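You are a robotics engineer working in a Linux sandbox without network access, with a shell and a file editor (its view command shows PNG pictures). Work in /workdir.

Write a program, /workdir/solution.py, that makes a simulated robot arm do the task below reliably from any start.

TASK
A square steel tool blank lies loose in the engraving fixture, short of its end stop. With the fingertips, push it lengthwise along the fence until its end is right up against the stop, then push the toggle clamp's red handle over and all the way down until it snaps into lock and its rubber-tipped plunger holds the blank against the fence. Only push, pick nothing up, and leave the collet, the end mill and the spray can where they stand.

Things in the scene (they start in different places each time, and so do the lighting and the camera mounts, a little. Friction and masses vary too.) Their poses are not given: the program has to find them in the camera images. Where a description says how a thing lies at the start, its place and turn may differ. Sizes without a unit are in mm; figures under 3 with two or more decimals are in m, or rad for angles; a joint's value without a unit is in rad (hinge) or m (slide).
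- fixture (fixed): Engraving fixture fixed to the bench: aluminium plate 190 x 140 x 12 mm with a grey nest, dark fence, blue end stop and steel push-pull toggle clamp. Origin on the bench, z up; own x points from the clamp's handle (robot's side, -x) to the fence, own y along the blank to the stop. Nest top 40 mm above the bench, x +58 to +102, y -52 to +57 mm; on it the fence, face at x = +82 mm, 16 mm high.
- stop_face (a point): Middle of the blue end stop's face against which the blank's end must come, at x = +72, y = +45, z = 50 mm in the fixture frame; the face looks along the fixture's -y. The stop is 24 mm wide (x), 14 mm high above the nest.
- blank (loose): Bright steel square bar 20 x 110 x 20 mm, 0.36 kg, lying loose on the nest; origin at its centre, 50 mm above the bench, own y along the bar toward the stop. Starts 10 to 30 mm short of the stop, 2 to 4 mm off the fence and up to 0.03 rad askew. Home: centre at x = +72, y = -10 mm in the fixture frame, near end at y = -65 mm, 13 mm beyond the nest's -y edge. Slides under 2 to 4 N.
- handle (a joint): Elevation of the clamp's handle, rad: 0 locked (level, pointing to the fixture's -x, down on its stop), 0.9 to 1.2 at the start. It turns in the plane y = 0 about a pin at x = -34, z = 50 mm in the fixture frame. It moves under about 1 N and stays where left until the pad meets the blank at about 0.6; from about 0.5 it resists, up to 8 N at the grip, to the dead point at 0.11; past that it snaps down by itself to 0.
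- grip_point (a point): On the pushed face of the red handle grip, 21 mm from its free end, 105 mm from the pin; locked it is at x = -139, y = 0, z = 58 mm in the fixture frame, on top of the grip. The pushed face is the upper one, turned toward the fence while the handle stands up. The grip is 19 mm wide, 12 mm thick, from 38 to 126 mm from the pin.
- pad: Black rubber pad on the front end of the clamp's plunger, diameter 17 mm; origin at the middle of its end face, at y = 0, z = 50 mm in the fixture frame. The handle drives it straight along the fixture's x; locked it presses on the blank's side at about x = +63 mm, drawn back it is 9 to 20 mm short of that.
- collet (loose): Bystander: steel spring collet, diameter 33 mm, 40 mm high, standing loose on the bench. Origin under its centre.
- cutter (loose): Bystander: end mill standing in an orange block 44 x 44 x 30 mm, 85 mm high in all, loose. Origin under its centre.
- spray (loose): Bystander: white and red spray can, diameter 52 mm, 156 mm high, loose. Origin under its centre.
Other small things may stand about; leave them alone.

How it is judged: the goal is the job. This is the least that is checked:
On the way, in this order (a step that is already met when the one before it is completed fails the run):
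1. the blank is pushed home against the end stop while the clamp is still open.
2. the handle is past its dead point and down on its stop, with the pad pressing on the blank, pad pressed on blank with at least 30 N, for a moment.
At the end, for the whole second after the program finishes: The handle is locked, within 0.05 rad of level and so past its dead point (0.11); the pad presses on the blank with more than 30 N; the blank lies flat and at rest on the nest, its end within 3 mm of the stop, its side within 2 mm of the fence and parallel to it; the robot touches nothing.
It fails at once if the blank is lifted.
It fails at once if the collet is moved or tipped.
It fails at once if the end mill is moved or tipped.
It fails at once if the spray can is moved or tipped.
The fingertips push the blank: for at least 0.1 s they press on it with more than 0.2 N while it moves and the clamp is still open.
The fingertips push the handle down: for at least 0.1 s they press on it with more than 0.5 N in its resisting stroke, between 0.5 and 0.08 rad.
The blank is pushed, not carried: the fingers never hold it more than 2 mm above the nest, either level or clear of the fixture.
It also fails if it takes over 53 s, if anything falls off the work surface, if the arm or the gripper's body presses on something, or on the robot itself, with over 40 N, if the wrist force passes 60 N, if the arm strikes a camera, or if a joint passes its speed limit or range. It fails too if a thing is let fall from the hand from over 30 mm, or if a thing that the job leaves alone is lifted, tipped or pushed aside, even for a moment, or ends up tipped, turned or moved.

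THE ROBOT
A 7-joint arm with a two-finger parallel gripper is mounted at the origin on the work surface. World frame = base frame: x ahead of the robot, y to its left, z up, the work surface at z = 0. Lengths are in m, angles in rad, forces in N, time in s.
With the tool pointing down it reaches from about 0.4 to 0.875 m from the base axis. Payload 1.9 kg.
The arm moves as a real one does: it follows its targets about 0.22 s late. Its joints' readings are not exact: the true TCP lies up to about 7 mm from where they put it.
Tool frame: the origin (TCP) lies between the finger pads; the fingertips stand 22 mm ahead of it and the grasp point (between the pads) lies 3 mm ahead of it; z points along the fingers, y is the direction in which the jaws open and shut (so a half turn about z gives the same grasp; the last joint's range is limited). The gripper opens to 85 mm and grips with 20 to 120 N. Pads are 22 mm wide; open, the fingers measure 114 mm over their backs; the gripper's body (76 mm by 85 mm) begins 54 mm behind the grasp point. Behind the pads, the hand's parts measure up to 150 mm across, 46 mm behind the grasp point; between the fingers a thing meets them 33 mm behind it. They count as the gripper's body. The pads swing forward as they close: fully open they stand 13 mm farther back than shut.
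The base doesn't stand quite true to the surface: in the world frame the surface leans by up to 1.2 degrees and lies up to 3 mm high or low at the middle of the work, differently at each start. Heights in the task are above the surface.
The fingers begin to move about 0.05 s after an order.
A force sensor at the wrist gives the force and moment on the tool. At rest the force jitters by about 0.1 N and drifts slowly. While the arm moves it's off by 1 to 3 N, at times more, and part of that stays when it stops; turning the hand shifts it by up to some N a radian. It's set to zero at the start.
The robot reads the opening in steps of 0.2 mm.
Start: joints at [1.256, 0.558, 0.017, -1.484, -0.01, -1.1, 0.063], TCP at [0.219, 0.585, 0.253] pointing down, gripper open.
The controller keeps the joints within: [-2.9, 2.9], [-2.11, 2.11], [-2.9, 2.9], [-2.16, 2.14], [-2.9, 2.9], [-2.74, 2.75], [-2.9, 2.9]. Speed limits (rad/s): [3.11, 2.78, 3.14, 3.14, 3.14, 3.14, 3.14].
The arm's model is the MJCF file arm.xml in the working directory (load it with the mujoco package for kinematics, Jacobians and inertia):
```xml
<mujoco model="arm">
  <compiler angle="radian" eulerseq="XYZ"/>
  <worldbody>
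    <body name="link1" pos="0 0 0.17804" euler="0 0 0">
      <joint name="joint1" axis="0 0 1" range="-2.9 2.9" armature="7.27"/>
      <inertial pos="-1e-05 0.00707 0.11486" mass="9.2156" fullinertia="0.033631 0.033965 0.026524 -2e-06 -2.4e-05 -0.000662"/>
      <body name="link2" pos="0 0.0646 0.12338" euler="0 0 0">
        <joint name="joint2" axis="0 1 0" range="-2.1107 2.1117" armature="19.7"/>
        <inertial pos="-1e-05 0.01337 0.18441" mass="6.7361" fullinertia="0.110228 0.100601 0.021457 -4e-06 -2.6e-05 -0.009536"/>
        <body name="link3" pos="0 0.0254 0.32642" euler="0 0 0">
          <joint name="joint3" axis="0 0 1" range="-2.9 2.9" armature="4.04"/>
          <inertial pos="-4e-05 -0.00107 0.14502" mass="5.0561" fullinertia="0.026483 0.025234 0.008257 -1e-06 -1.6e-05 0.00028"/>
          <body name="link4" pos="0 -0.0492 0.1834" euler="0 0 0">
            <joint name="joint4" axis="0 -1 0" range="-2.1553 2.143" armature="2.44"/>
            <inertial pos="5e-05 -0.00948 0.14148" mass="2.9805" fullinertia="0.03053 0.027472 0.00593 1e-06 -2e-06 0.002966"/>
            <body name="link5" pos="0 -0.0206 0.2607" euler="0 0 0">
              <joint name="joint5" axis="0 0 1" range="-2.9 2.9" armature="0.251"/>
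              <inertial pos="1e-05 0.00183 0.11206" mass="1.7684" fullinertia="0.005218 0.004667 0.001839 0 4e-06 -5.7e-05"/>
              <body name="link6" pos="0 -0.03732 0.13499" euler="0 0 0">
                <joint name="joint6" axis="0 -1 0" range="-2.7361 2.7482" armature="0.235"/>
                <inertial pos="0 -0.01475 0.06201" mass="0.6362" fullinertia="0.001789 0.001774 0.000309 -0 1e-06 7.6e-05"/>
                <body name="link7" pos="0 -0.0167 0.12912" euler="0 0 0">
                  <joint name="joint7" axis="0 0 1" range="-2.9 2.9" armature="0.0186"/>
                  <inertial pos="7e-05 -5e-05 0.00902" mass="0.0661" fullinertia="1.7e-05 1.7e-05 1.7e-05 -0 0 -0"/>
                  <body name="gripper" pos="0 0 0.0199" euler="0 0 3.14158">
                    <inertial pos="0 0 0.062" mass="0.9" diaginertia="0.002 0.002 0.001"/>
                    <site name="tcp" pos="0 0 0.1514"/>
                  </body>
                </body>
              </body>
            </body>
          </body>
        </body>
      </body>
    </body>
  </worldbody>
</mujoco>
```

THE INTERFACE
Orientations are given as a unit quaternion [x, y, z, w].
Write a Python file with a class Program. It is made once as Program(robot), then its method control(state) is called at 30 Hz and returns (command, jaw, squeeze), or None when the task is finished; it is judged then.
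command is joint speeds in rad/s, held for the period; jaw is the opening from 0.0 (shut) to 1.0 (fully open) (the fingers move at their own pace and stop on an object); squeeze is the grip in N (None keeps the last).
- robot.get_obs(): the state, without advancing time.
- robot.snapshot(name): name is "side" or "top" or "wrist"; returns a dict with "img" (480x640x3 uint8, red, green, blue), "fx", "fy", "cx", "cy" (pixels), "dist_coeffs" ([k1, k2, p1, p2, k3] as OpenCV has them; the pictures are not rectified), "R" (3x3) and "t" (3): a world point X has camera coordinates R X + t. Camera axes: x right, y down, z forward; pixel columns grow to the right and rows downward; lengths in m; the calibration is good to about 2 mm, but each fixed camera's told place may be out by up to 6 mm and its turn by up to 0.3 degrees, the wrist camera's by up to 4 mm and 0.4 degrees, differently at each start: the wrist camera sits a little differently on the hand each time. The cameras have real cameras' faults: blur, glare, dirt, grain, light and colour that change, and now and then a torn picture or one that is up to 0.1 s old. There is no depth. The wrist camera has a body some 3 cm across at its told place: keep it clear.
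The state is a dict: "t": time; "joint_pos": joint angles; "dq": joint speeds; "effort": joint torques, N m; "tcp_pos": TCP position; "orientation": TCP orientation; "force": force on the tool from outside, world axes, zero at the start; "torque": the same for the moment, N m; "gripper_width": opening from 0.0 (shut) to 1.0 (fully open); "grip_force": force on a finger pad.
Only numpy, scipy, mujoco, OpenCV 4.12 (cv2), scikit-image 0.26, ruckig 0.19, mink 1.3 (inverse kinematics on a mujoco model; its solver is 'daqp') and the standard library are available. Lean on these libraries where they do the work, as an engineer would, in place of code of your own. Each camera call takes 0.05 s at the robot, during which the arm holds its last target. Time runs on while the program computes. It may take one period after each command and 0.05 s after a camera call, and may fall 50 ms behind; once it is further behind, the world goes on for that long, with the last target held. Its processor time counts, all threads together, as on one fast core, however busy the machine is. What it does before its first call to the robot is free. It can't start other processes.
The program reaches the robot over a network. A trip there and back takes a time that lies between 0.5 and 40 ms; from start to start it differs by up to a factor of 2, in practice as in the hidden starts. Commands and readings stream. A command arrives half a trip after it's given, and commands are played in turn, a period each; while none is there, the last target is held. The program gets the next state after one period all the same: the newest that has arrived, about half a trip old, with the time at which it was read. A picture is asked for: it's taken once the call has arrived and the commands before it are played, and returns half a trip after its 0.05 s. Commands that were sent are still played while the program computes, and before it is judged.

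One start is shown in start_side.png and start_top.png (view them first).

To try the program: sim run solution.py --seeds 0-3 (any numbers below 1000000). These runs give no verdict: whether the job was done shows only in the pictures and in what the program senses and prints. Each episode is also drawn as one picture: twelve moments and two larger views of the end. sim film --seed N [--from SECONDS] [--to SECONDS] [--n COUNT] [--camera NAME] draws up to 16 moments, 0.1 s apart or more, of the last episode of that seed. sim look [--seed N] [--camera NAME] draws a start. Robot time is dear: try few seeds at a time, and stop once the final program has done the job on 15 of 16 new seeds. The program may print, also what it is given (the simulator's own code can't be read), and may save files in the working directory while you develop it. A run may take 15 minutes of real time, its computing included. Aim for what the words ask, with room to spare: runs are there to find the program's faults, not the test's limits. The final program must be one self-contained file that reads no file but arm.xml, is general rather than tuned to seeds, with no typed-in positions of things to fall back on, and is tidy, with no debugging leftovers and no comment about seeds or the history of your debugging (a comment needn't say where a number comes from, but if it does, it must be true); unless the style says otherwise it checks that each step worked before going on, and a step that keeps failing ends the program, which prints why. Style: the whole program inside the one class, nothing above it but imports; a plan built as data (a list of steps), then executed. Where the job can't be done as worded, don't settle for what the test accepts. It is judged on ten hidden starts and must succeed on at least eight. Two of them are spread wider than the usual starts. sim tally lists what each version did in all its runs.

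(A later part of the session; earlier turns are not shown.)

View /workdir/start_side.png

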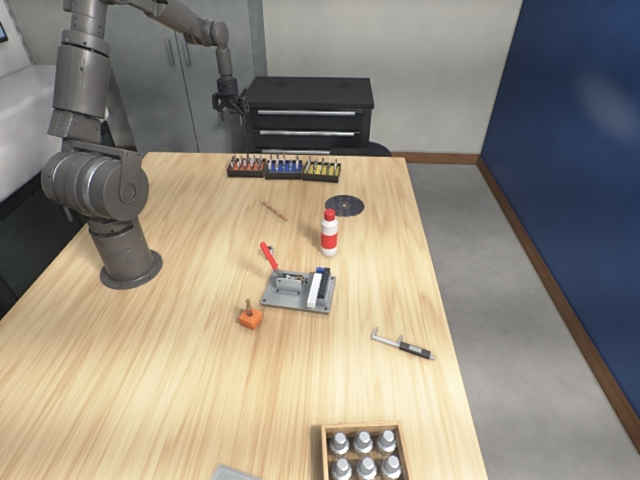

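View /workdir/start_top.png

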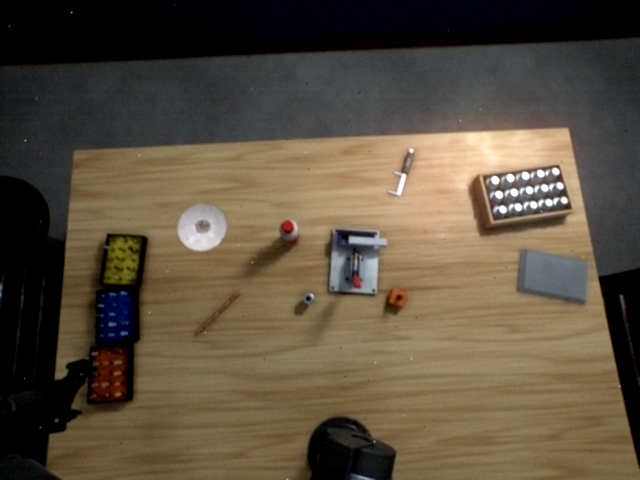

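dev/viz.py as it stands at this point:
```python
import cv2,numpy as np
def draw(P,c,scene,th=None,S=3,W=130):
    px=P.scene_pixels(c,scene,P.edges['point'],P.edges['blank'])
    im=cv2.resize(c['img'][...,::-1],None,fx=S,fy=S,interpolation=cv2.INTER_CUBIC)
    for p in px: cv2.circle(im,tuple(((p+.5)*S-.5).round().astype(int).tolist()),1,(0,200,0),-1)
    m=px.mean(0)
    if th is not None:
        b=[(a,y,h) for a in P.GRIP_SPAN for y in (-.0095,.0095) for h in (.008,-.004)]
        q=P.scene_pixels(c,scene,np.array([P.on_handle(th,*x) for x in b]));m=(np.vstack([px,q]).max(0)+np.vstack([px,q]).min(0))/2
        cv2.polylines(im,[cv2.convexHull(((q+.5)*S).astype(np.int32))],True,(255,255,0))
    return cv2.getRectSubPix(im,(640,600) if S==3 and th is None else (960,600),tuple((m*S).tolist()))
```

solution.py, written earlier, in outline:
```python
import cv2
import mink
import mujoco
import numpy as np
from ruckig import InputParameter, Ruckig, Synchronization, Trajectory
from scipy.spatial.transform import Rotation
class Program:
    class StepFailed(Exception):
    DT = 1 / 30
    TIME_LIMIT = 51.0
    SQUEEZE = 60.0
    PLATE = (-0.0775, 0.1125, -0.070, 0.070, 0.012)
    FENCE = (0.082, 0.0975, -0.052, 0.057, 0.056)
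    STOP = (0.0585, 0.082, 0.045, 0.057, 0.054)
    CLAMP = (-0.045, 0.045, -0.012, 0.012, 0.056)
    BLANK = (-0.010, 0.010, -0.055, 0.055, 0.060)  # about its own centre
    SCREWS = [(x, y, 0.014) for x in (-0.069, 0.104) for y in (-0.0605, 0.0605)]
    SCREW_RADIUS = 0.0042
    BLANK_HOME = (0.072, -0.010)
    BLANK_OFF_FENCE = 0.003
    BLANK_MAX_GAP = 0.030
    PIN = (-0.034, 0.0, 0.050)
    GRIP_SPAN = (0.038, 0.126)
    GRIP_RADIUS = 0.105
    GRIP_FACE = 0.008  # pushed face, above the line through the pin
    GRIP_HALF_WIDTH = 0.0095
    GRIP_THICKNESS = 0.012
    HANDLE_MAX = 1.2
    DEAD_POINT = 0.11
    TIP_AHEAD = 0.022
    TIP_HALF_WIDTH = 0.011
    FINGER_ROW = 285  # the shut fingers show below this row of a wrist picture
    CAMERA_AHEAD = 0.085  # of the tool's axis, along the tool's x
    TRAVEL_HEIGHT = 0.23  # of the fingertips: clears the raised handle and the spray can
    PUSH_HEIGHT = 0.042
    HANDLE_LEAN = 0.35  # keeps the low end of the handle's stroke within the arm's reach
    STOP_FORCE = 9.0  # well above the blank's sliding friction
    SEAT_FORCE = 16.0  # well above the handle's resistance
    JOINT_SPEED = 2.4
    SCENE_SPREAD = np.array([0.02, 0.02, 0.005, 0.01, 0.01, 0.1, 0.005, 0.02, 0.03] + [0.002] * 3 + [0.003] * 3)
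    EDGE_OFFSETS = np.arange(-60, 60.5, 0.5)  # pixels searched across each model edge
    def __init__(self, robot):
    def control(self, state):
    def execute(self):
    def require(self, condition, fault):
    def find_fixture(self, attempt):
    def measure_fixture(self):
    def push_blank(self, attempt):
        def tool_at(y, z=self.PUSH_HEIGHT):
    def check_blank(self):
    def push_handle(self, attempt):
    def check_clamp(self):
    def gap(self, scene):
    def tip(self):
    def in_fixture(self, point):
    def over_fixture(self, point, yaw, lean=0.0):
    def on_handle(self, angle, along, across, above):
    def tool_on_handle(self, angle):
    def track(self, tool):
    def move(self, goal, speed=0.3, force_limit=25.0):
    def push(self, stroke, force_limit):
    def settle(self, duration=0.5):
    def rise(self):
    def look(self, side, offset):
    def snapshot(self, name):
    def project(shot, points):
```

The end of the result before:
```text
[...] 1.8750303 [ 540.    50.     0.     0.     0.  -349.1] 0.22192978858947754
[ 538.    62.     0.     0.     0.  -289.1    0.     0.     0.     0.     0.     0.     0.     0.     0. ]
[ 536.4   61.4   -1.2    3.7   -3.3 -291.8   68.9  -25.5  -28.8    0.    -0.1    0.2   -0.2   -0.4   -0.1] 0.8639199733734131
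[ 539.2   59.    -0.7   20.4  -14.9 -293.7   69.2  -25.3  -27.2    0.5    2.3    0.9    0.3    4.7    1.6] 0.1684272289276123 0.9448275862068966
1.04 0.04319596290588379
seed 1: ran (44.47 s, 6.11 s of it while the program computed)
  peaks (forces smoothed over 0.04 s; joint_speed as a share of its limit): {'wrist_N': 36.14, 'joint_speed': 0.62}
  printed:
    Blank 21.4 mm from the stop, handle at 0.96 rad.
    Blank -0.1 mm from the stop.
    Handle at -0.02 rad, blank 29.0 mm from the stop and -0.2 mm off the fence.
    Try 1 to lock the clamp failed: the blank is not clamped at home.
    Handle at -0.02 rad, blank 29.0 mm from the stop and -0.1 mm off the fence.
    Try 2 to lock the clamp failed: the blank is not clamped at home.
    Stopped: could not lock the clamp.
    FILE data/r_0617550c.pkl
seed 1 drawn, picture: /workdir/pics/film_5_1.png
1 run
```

View /workdir/pics/film_5_1.png

```bash
cd /workdir; cat > dev/show.py <<'E'
import sys,pickle,cv2,numpy as np
sys.path.insert(0,'.');sys.path.insert(0,'dev')
from solution import Program
from viz import draw
np.set_printoptions(precision=1,suppress=True,linewidth=200)
P=Program(None)
D=pickle.load(open(f'data/s{sys.argv[1]}.pkl','rb'));P.scene=D['scene']
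T=[]
for i,sc in D['fits'][:4]:
    print(D['pics'][i]['tt'],sc*1000);T.append(draw(P,D['pics'][i],sc))
while len(T)<4:T.append(T[0]*0)
cv2.imwrite('a.png',np.vstack([np.hstack(T[:2]),np.hstack(T[2:])]))
for t0,t1 in D['push'][:2]:
    print('push',t0,t1)
    for k,(st,q,tool,tip) in enumerate(D['log']):
        if t0-1<st['t']<t1+1 and (k%4==0 or t1-.2<st['t']<t1+.45):
            f=P.in_fixture(st['force']+P.scene[:3])
            print('%.2f'%st['t'],P.in_fixture(tool[:3])*1000,P.in_fixture(tip)*1000,f,(st['joint_pos']-q)*1000)
E
python dev/show.py 1
```

View /workdir/a.png

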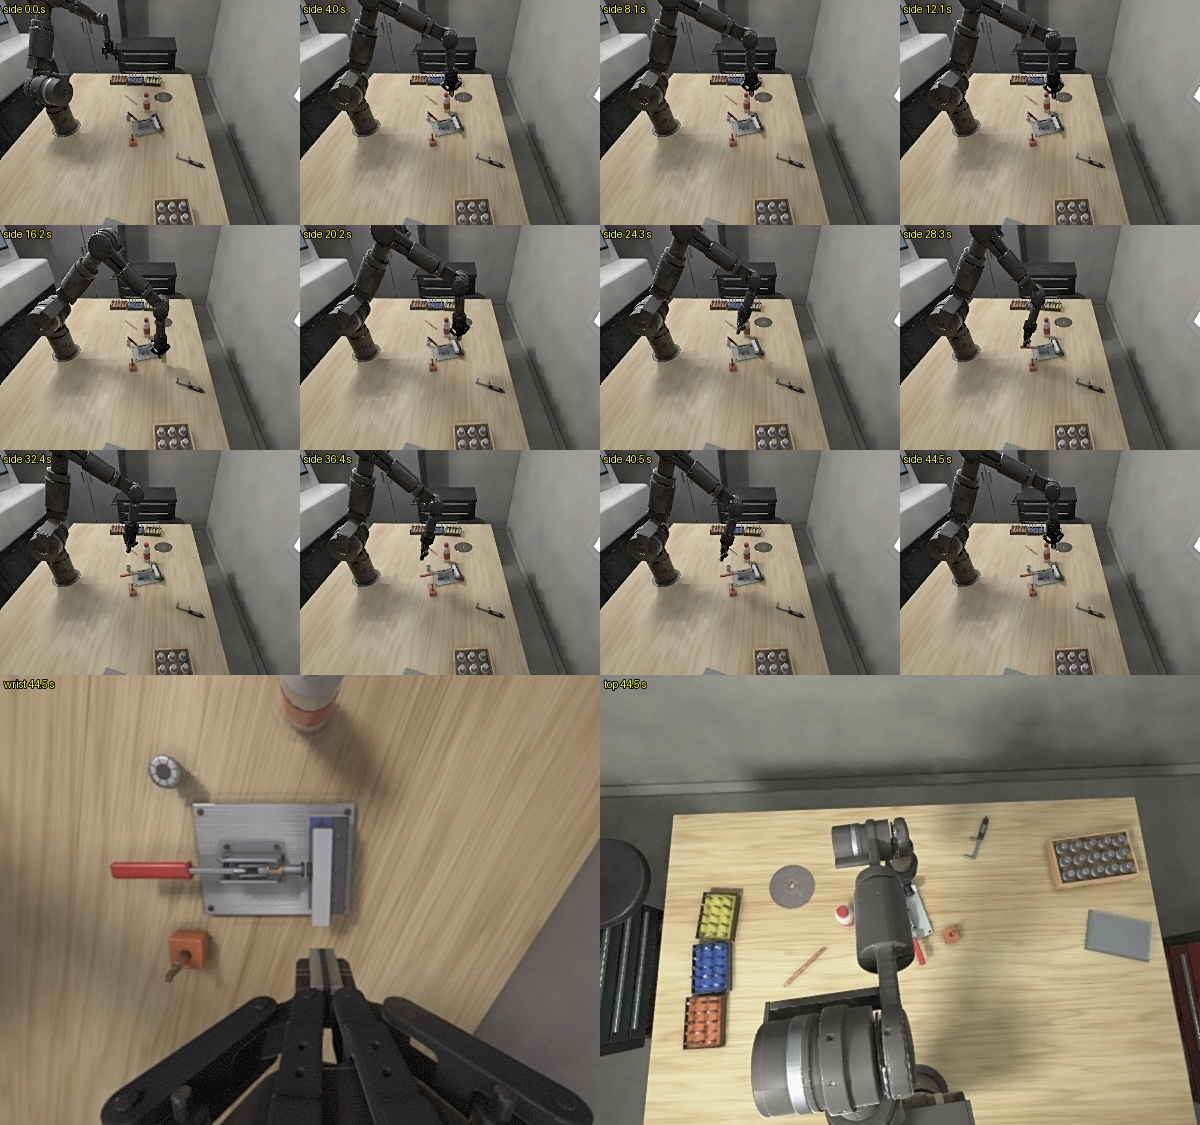

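```text
3.4583 [540.4  21.    0.3   7.9  -5.8 309.2  68.7 -31.4  -5.7  -0.    0.   -0.   -0.7  -0.5  -0.2]
12.3333 [538.8  19.2  -0.    8.2  -7.2 310.5  68.8 -31.4  -7.1  -2.    1.    0.3  -1.5  -0.4   0.2]
21.7 [537.3  16.8   0.2  -6.1  -6.  311.2  68.2  -9.9   1.2  -0.    0.   -0.   -0.5   0.5   0.2]
33.8833 [537.1  17.    0.4  -4.   -5.3 309.9  72.2 -39.    1.9   0.    0.   -0.1  -0.4   0.4   0.2]
push 15.8667 18.6667
15.00 [  68.6 -118.    55. ] [  68.8 -119.4   70.3] [ 0.4 -0.5  0.5] [ -1.4 -20.8  -0.8   6.6   0.3 -25.2  -0.6]
15.13 [  68.6 -118.    47. ] [  69.  -118.7   62. ] [0.2 0.1 0.1] [ -1.5 -20.8   0.4   6.    0.3 -25.1  -0.5]
15.27 [  68.6 -118.    42.1] [  69.  -118.8   54.1] [0.3 0.8 0.1] [ -1.5 -16.8   0.4   4.4   0.3 -19.6  -0.3]
15.40 [  68.6 -118.    42. ] [  68.7 -118.7   47.1] [0.6 0.1 0. ] [-1.5 -7.1  0.4  2.   0.3 -8.3 -0.2]
15.53 [  68.6 -118.    42. ] [  68.6 -118.7   43.9] [ 0.2  0.3 -0.2] [-1.5 -2.6  0.4  1.   0.3 -2.8 -0.1]
15.67 [  68.6 -118.    42. ] [  68.9 -118.9   43.4] [ 0.1  0.2 -0.1] [-1.5 -2.   0.4  0.7  0.3 -0.9 -0. ]
15.80 [  68.6 -118.    42. ] [  69.  -118.9   43.3] [ 0.3  0.2 -0.2] [-1.5 -1.8  0.4  0.6  0.3 -0.3 -0. ]
15.93 [  68.6 -116.    42. ] [  69.  -118.9   43.1] [ 0.  -0.   0.1] [-4.4 -0.4  0.4  3.2  0.2 -1.5 -2.9]
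16.07 [  68.6 -113.3   42. ] [  69.2 -117.4   42.7] [-0.   0.1 -0.2] [-6.   1.1  0.4  5.5  0.2 -2.8 -5.4]
16.20 [  68.6 -110.7   42. ] [  69.  -114.9   42. ] [-0.1  0.4  0. ] [-6.5  2.6  0.4  6.3  0.2 -3.2 -6.4]
16.33 [  68.6 -108.    42. ] [  68.7 -112.3   41.1] [0.4 0.2 0.2] [-6.6  4.1  0.4  6.5  0.2 -3.4 -6.8]
16.47 [  68.6 -105.3   42. ] [  68.3 -109.6   40.2] [ 0.3  0.2 -0.3] [-6.8  5.5  0.4  6.5  0.2 -3.4 -6.9]
16.60 [  68.6 -102.7   42. ] [  68.4 -107.    40.5] [ 0.2  0.2 -0.2] [-6.9  5.   0.4  6.4  0.2 -3.4 -7. ]
16.73 [  68.6 -100.    42. ] [  69.  -104.6   42. ] [0.4 0.3 0. ] [-7.   2.7  0.4  6.4  0.2 -3.3 -7. ]
16.87 [ 68.6 -97.3  42. ] [  69.2 -102.    42.6] [ 0.5  0.1 -0.2] [-7.   1.7  0.4  6.4  0.2 -3.3 -7. ]
17.00 [ 68.6 -94.7  42. ] [ 69.2 -99.3  42.7] [0.3 0.2 0.2] [-7.1  1.5  0.4  6.3  0.2 -3.3 -7.1]
17.13 [ 68.6 -92.   42. ] [ 69.3 -96.8  42.8] [ 0.2 -0.4 -0.8] [-7.2  1.4  0.4  6.2  0.2 -3.1 -7.1]
17.27 [ 68.6 -89.3  42. ] [ 69.2 -94.1  42.8] [ 0.2 -0.9 -1.1] [-7.2  1.4  0.4  6.1  0.2 -3.1 -7.1]
17.40 [ 68.6 -86.7  42. ] [ 69.2 -91.4  42.8] [ 0.2 -0.8 -0.9] [-7.2  1.3  0.4  6.1  0.2 -3.1 -7.1]
17.53 [ 68.6 -84.   42. ] [ 69.3 -88.7  42.8] [ 0.6 -0.5 -0.9] [-7.2  1.2  0.4  6.   0.2 -3.1 -7.2]
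17.67 [ 68.6 -81.3  42. ] [ 69.3 -86.   42.8] [ 0.2 -0.6 -0.8] [-7.2  1.2  0.4  6.   0.2 -3.1 -7.2]
17.80 [ 68.6 -80.1  42. ] [ 69.3 -83.4  42.8] [ 0.2 -0.4 -0.9] [-5.1  0.5  0.4  4.4  0.2 -2.2 -5.1]
17.93 [ 68.6 -79.   42. ] [ 69.3 -81.3  42.9] [ 0.5 -0.2 -0.8] [-3.5 -0.1  0.4  3.2  0.2 -1.6 -3.7]
18.07 [ 68.6 -77.9  42. ] [ 69.3 -79.9  42.9] [ 0.4 -0.5 -0.4] [-3.1 -0.2  0.4  2.9  0.2 -1.3 -3.1]
18.20 [ 68.6 -76.9  42. ] [ 69.3 -78.8  42.9] [ 0.5 -0.8 -0.2] [-3.  -0.2  0.4  2.7  0.2 -1.2 -3. ]
18.33 [ 68.6 -75.8  42. ] [ 69.3 -77.7  42.8] [ 0.5 -0.9 -0.5] [-3.  -0.3  0.4  2.7  0.2 -1.2 -2.9]
18.47 [ 68.6 -74.7  42. ] [ 69.3 -76.6  42.8] [ 0.2 -0.8 -0.1] [-3.  -0.3  0.4  2.6  0.2 -1.2 -2.9]
18.50 [ 68.6 -74.5  42. ] [ 69.3 -76.5  42.9] [-0.1 -3.2 -1.2] [-3.  -0.3  0.3  2.6 -0.1 -1.1 -2.9]
18.53 [ 68.6 -74.2  42. ] [ 69.3 -76.5  42.9] [ 0.2 -3.6 -1.1] [-3.1 -0.2  0.3  2.7 -1.  -0.9 -2.9]
18.57 [ 68.6 -73.9  42. ] [ 69.3 -76.5  42.9] [-0.2 -5.6 -1.1] [-3.3 -0.2  0.3  2.7 -1.4 -0.8 -2.9]
18.60 [ 68.6 -73.7  42. ] [ 69.3 -76.5  42.9] [-0.2 -6.9 -1.4] [-3.5 -0.2  0.2  2.8 -1.8 -0.6 -2.9]
18.63 [ 68.6 -73.4  42. ] [ 69.4 -76.4  43. ] [ 0.1 -7.9 -1.4] [-3.8 -0.2  0.2  2.9 -2.1 -0.4 -2.9]
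18.67 [ 68.6 -73.4  42. ] [ 69.4 -76.4  43. ] [-0.1 -9.2 -1.4] [-3.5 -0.4  0.2  2.6 -2.4 -0.1 -2.5]
18.70 [ 68.6 -73.7  42. ] [ 69.4 -76.4  43.1] [  0.  -10.2  -1.3] [-3.  -0.6  0.2  2.1 -2.7  0.4 -1.6]
18.73 [ 68.6 -74.5  42. ] [ 69.5 -76.4  43.1] [ -0.1 -11.5  -1.3] [-1.7 -1.1  0.1  1.1 -3.   1.1 -0.1]
18.77 [ 68.6 -75.9  42. ] [ 69.5 -76.4  43.2] [  0.1 -11.8  -1.2] [ 0.6 -1.9  0.1 -0.6 -3.3  2.3  2.3]
18.80 [ 68.6 -77.9  42. ] [ 69.4 -76.4  43.2] [ -0.  -10.   -1.5] [ 3.9 -3.  -0.1 -3.  -3.3  3.7  5.7]
18.83 [ 68.6 -80.4  42. ] [ 69.4 -76.4  43.2] [-0.2 -7.9 -1.5] [ 7.8 -4.3 -0.3 -5.9 -3.2  5.3  9.4]
18.87 [ 68.6 -83.1  42. ] [ 69.3 -76.5  43.2] [ 0.2 -7.8 -1.5] [11.8 -5.6 -0.3 -8.9 -3.2  7.  13.4]
18.90 [ 68.6 -85.6  42. ] [ 69.4 -76.4  43.2] [ 0.1 -7.8 -1.4] [ 15.7  -6.9  -0.3 -11.9  -3.2   8.6  17.3]
18.93 [ 68.6 -88.   42. ] [ 69.4 -76.5  43.2] [ 0.  -7.7 -1.4] [ 19.1  -8.   -0.3 -14.5  -3.2  10.2  20.8]
18.97 [ 68.6 -89.7  42. ] [ 69.4 -76.5  43.2] [ 0.1 -7.7 -1.6] [ 21.8  -8.9  -0.3 -16.6  -3.2  11.3  22.6]
19.00 [ 68.6 -90.8  42. ] [ 69.3 -76.5  43.2] [ 0.4 -4.  -1.6] [ 23.2  -9.5  -0.2 -17.9  -3.1  12.   22. ]
19.03 [ 68.6 -91.3  42. ] [ 69.2 -76.8  43.2] [0.4 0.7 0.1] [ 23.2  -9.7  -0.1 -18.5  -3.   12.3  20.1]
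19.07 [ 68.6 -91.4  42. ] [ 68.7 -77.7  43.2] [ 0.8  0.1 -0.1] [ 21.8  -9.8  -0.1 -18.6  -3.1  12.1  17.2]
19.10 [ 68.6 -91.4  42. ] [ 67.7 -78.9  43.3] [-0.4  1.  -0.7] [ 19.6  -9.8  -0.1 -18.5  -3.1  10.2  14.3]
19.13 [ 68.6 -91.4  42. ] [ 67.3 -80.5  43.7] [-0.5  0.1 -0.3] [ 17.   -9.8  -0.1 -17.   -3.1   8.   11.7]
19.27 [ 68.6 -91.4  42. ] [ 68.9 -87.4  44.6] [ 0.6 -0.3 -0.1] [ 7.3 -7.  -0.1 -7.2 -3.1  3.9  4.8]
19.40 [ 68.6 -91.4  43. ] [ 68.7 -90.5  43.5] [ 0.5 -0.1 -0.2] [ 2.6 -2.  -0.1 -3.2 -3.1  3.5  1.9]
19.53 [ 68.6 -91.3  53.7] [ 68.6 -91.6  43.3] [ 0.4 -0.   0. ] [ 0.9 14.5 -0.1 -5.  -3.1 20.7  0.8]
push 24.85 30.1167
23.95 [-40.    0.2 179.9] [-37.1  -0.  205.1] [-0.   0.8  0.2] [  0.2 -27.7  -0.1  28.1   1.1 -50.1  -3.7]
24.08 [-40.1   0.1 166.6] [-38.4   0.1 191.2] [-0.3  0.2  0.1] [ -0.  -28.7  -0.1  24.3   1.7 -49.9  -3.6]
24.22 [-40.2   0.  157.2] [-39.    0.3 177.8] [-0.5  0.4  0.5] [ -0.1 -25.   -0.1  18.7   2.2 -41.3  -3. ]
24.35 [-40.2  -0.  156.2] [-39.6   0.4 165.8] [-0.5 -0.8 -0. ] [ -0.1 -11.7  -0.1   8.7   2.3 -19.5  -1.4]
24.48 [-40.2  -0.  156.2] [-39.9   0.5 159.4] [ 0.2  0.  -0.2] [-0.1 -3.8 -0.1  3.3  2.3 -6.9 -0.5]
24.62 [-40.2  -0.  156.2] [-39.7   0.5 157.8] [-0.1  0.1 -0.1] [-0.1 -2.3 -0.1  1.5  2.3 -2.2 -0.2]
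24.75 [-40.2  -0.  156.2] [-39.6   0.5 157.4] [ 0.   0.2 -0. ] [-0.1 -2.2 -0.1  0.9  2.3 -0.7 -0. ]
24.88 [-42.8  -0.  156. ] [-39.6   0.5 157.1] [-0.2 -0.   0.2] [ 0.8  1.8 -0.1  8.7  2.7 -4.6  0.3]
25.02 [-48.1   0.  155.4] [-40.6   0.7 156.3] [ 0.1 -0.3  0.3] [  2.4   8.8  -0.1  21.7   3.5 -11.7   1. ]
25.15 [-53.4   0.  154.5] [-45.    1.  153.6] [ 0.3  0.1 -0. ] [  3.   15.   -0.1  26.6   4.4 -15.3   1.7]
25.28 [-58.6   0.  153.3] [-49.8   0.2 153.3] [ 0.2 -0.   0.1] [  2.8  14.5  -0.1  28.1   2.5 -17.    2.2]
25.42 [-63.7   0.  151.9] [-54.3  -0.1 154. ] [-0.3  0.3  0.4] [  2.8  10.5  -0.1  28.6   2.1 -18.1   2.8]
25.55 [-68.8   0.  150.3] [-59.3  -0.1 153.5] [-0.1 -0.3 -0.5] [  2.9   8.3  -0.1  28.6   1.9 -18.9   2. ]
25.68 [-73.8   0.  148.3] [-64.4  -0.2 152.1] [ 0.1 -0.1 -0. ] [  3.    7.2  -0.1  28.3   1.8 -19.6   1.5]
25.82 [-78.6  -0.  146.2] [-69.4  -0.2 150.4] [-0.3  0.4  0.1] [  3.    6.2  -0.1  28.    1.8 -20.3   1.1]
25.95 [-83.4   0.  143.7] [-74.3  -0.2 148.4] [0.1 0.2 0.5] [  3.    5.   -0.1  27.6   1.8 -21.    0.8]
26.08 [-88.   -0.  141.1] [-79.1  -0.2 146.2] [1.6 0.1 1.2] [  2.9   3.9  -0.1  27.2   1.8 -21.6   0.6]
26.22 [-92.5  -0.  138.2] [-83.6  -0.2 143.7] [ 1.  -0.  -0.1] [  2.9   2.8  -0.1  26.8   1.9 -21.9   0.4]
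26.35 [-96.8  -0.  135.1] [-88.3  -0.2 141. ] [ 0.7 -0.4 -0.2] [  2.9   1.6  -0.1  26.1   1.9 -22.6   0.2]
26.48 [-101.     0.   131.8] [-92.8  -0.2 138.1] [ 0.7  0.2 -0.2] [  2.8   0.5  -0.1  25.4   1.9 -23.2   0. ]
26.62 [-105.     0.   128.3] [-97.2  -0.2 134.9] [ 0.7  0.1 -0.3] [  2.7  -0.7  -0.1  24.7   2.  -23.7  -0.1]
26.75 [-108.8    0.   124.6] [-101.3   -0.2  131.6] [0.3 0.  0.1] [  2.6  -1.9  -0.1  23.7   2.  -23.9  -0.4]
26.88 [-112.2    0.   120.9] [-105.1   -0.2  128.2] [0.7 0.2 0.3] [  2.4  -3.3  -0.1  22.3   2.  -23.6  -0.7]
27.02 [-115.3   -0.   117.3] [-108.7   -0.2  124.9] [0.9 0.2 0.5] [  2.2  -5.3  -0.1  20.6   2.  -23.   -1.1]
27.15 [-118.1    0.   113.6] [-111.8   -0.3  121.9] [ 0.6 -0.2  0.3] [  2.   -7.6  -0.1  19.    1.9 -22.3  -1.6]
27.28 [-120.7    0.   110. ] [-114.5   -0.4  119. ] [0.4 0.2 0.4] [  1.9 -10.2  -0.1  17.6   1.9 -21.5  -2.1]
27.42 [-123.     0.   106.5] [-117.5   -0.4  114.8] [ 0.6 -0.1  2.4] [  1.7  -9.5  -0.1  16.2   1.6 -21.   -2.6]
27.55 [-125.1    0.   103. ] [-120.5   -0.4  110.5] [ 0.5 -0.8  4.8] [  1.4  -8.   -0.2  14.9   1.3 -20.5  -1.9]
27.68 [-126.9    0.    99.6] [-122.9   -0.4  106.7] [ 0.3 -0.9  6.5] [  1.3  -7.8  -0.2  13.6   1.1 -19.7  -1.7]
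27.82 [-128.6   -0.    96.3] [-124.9   -0.4  103.2] [ 0.2 -0.7  7.1] [  1.1  -8.2  -0.2  12.5   1.  -18.9  -1.8]
27.95 [-130.1    0.    93.1] [-126.7   -0.5   99.9] [ 0.3 -1.1  7. ] [  1.   -8.5  -0.2  11.5   0.9 -18.1  -1.8]
28.08 [-131.5   -0.    89.9] [-128.3   -0.5   96.6] [ 0.8 -1.   7.9] [  0.8  -8.6  -0.2  10.5   0.7 -17.3  -1.8]
28.22 [-132.6   -0.    87. ] [-129.8   -0.5   93.4] [ 0.6 -0.7  7.7] [  0.7  -8.7  -0.2   9.5   0.7 -16.2  -1.8]
28.35 [-133.7    0.    84.3] [-131.1   -0.5   90.3] [ 0.8 -1.5  6.8] [  0.6  -8.5  -0.2   8.4   0.5 -14.9  -1.7]
28.48 [-134.5   -0.    81.8] [-132.2   -0.5   87.4] [ 0.7 -1.6  5.9] [  0.4  -8.2  -0.2   7.4   0.4 -13.4  -1.7]
28.62 [-135.2    0.    79.5] [-133.1   -0.5   84.7] [ 0.5 -1.7  4.6] [  0.3  -7.8  -0.2   6.4   0.3 -12.   -1.6]
28.75 [-135.9   -0.    77.3] [-133.9   -0.5   82. ] [ 0.7 -2.5  3.6] [  0.2  -7.3  -0.2   5.6   0.4 -10.6  -1.3]
28.88 [-136.4    0.    75.3] [-134.7   -0.4   79.6] [ 1.  -2.2  2.4] [ 0.2 -6.7 -0.2  5.   0.6 -9.6 -1.1]
29.02 [-136.9    0.    73.5] [-135.4   -0.1   77.4] [ 0.9 -0.8  0.9] [ 0.4 -6.3 -0.1  4.3  1.1 -8.9 -1. ]
29.15 [-137.2   -0.    71.8] [-136.2    0.1   75.4] [-0.   0.2  0. ] [ 0.4 -5.9 -0.1  3.5  1.6 -8.4 -0.9]
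29.28 [-137.6   -0.    70.2] [-136.6    0.2   73.6] [-0.2  0.1  0.1] [ 0.4 -5.7 -0.1  3.3  2.  -7.8 -0.9]
29.42 [-137.9   -0.    68.8] [-136.8   -0.2   72. ] [-0.1  0.3  0.2] [ 0.2 -5.4 -0.1  3.   0.3 -6.9 -0.8]
29.55 [-138.1   -0.    67.4] [-137.1   -0.2   70.5] [-0.1  0.2  0.2] [ 0.2 -5.2 -0.1  2.8  0.7 -6.4 -0.7]
29.68 [-138.4   -0.    66.1] [-137.4   -0.1   69.1] [ 0.1  0.1 -0. ] [ 0.1 -5.1 -0.1  2.6  1.  -6.  -0.7]
29.82 [-138.6   -0.    64.8] [-137.6   -0.    67.7] [-0.3  0.1 -0. ] [ 0.1 -5.1 -0.1  2.5  1.3 -5.9 -0.7]
29.95 [-138.8   -0.    63.5] [-137.8   -0.4   66.4] [ 0.1  0.1 -0. ] [ 0.1 -5.1 -0.1  2.4 -0.2 -5.7 -0.7]
29.98 [-138.8   -0.    63.2] [-137.9   -0.4   66.1] [-0.  0. -0.] [ 0.1 -5.1 -0.1  2.3 -0.2 -5.7 -0.7]
30.02 [-138.9   -0.    62.8] [-137.9   -0.4   65.7] [-0.   0.1  0.6] [ 0.1 -5.1 -0.1  2.3 -0.1 -5.7 -0.7]
30.05 [-138.9   -0.    62.5] [-138.    -0.4   65.5] [0.8 0.1 7.6] [ 0.1 -5.2 -0.1  2.4 -0.  -6.  -0.7]
30.08 [-138.9   -0.    62.2] [-138.    -0.4   65.3] [ 1.7  0.4 13.2] [ 0.1 -5.4 -0.2  2.7  0.  -6.6 -0.7]
30.12 [-138.9    0.    62.2] [-138.    -0.4   65.2] [ 2.1  0.5 17.9] [ 0.1 -5.1 -0.2  2.7 -0.  -6.4 -0.6]
30.15 [-138.9    0.    62.5] [-138.    -0.4   65.1] [ 2.3  0.7 22.1] [ 0.1 -4.4 -0.2  2.6 -0.1 -5.7 -0.4]
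30.18 [-138.9    0.    63.2] [-138.    -0.4   65. ] [ 2.5  1.1 25.4] [ 0.1 -2.9 -0.2  2.4 -0.2 -4.  -0.1]
30.22 [-138.9    0.    64.5] [-138.    -0.4   65. ] [ 2.9  1.1 28.8] [ 0.1 -0.3 -0.2  1.9 -0.5 -0.9  0.3]
30.25 [-138.9    0.    66.7] [-138.    -0.4   64.9] [ 3.1  2.  30.9] [ 0.1  3.8 -0.2  1.1 -1.   3.8  1. ]
30.28 [-138.9    0.1   69.4] [-138.    -0.5   64.9] [ 3.   4.1 30.4] [ 0.2  8.8 -0.1 -0.  -2.2  9.9  1.8]
30.32 [-138.9    0.1   72.6] [-138.    -0.5   64.9] [ 3.   4.4 30.5] [ 0.1 14.5 -0.1 -1.3 -2.7 16.8  2.7]
30.35 [-138.8    0.1   75.9] [-138.    -0.5   64.9] [ 3.1  4.3 30.4] [ 0.1 20.4 -0.2 -2.7 -3.3 24.1  3.6]
30.38 [-138.8    0.1   79.3] [-138.    -0.5   64.9] [ 3.   4.3 30.5] [ 0.1 26.4 -0.1 -4.2 -3.9 31.5  4.5]
30.42 [-138.8    0.2   82.5] [-138.    -0.5   65. ] [ 3.2  4.1 26.2] [ 0.1 32.1 -0.1 -5.7 -4.5 38.7  5.5]
30.45 [-138.8    0.2   85.6] [-138.    -0.5   65.5] [4.2 2.7 9. ] [ 0.1 36.6 -0.1 -7.2 -5.  44.7  6.3]
30.48 [-138.8    0.2   88.3] [-138.4   -0.5   66.4] [-0.  -0.  -0.8] [ 0.  39.5 -0.1 -8.6 -5.4 48.5  7. ]
30.52 [-138.7    0.2   90.2] [-139.2   -0.4   68.1] [-0.5 -0.  -0.6] [ 0.1 40.1 -0.1 -9.6 -5.7 47.8  7.6]
30.55 [-138.7    0.2   91.4] [-140.2   -0.3   70.3] [-0.4 -0.1 -0.5] [  0.   38.3  -0.1 -10.2  -5.9  44.2   7.9]
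30.62 [-138.7    0.2   92.1] [-141.8   -0.1   75.9] [-0.3 -0.3  0.8] [  0.   29.3  -0.1 -10.6  -6.1  32.7   5.8]
30.75 [-138.7    0.3   93.2] [-142.8   -0.2   86.3] [-1.1  0.2  0.1] [  0.   10.7  -0.1 -10.6  -6.2  15.7   3. ]
30.88 [-138.6    0.3  103.9] [-140.3   -0.9   91.3] [-0.2  0.1  0.3] [  0.   20.8  -0.1 -10.6  -7.9  30.4   4.2]
31.02 [-138.5    0.5  128.8] [-140.    -0.2   96.7] [-0.4 -0.3 -1.1] [ -0.   54.1  -0.1 -21.2  -7.5  72.1   8.4]
```

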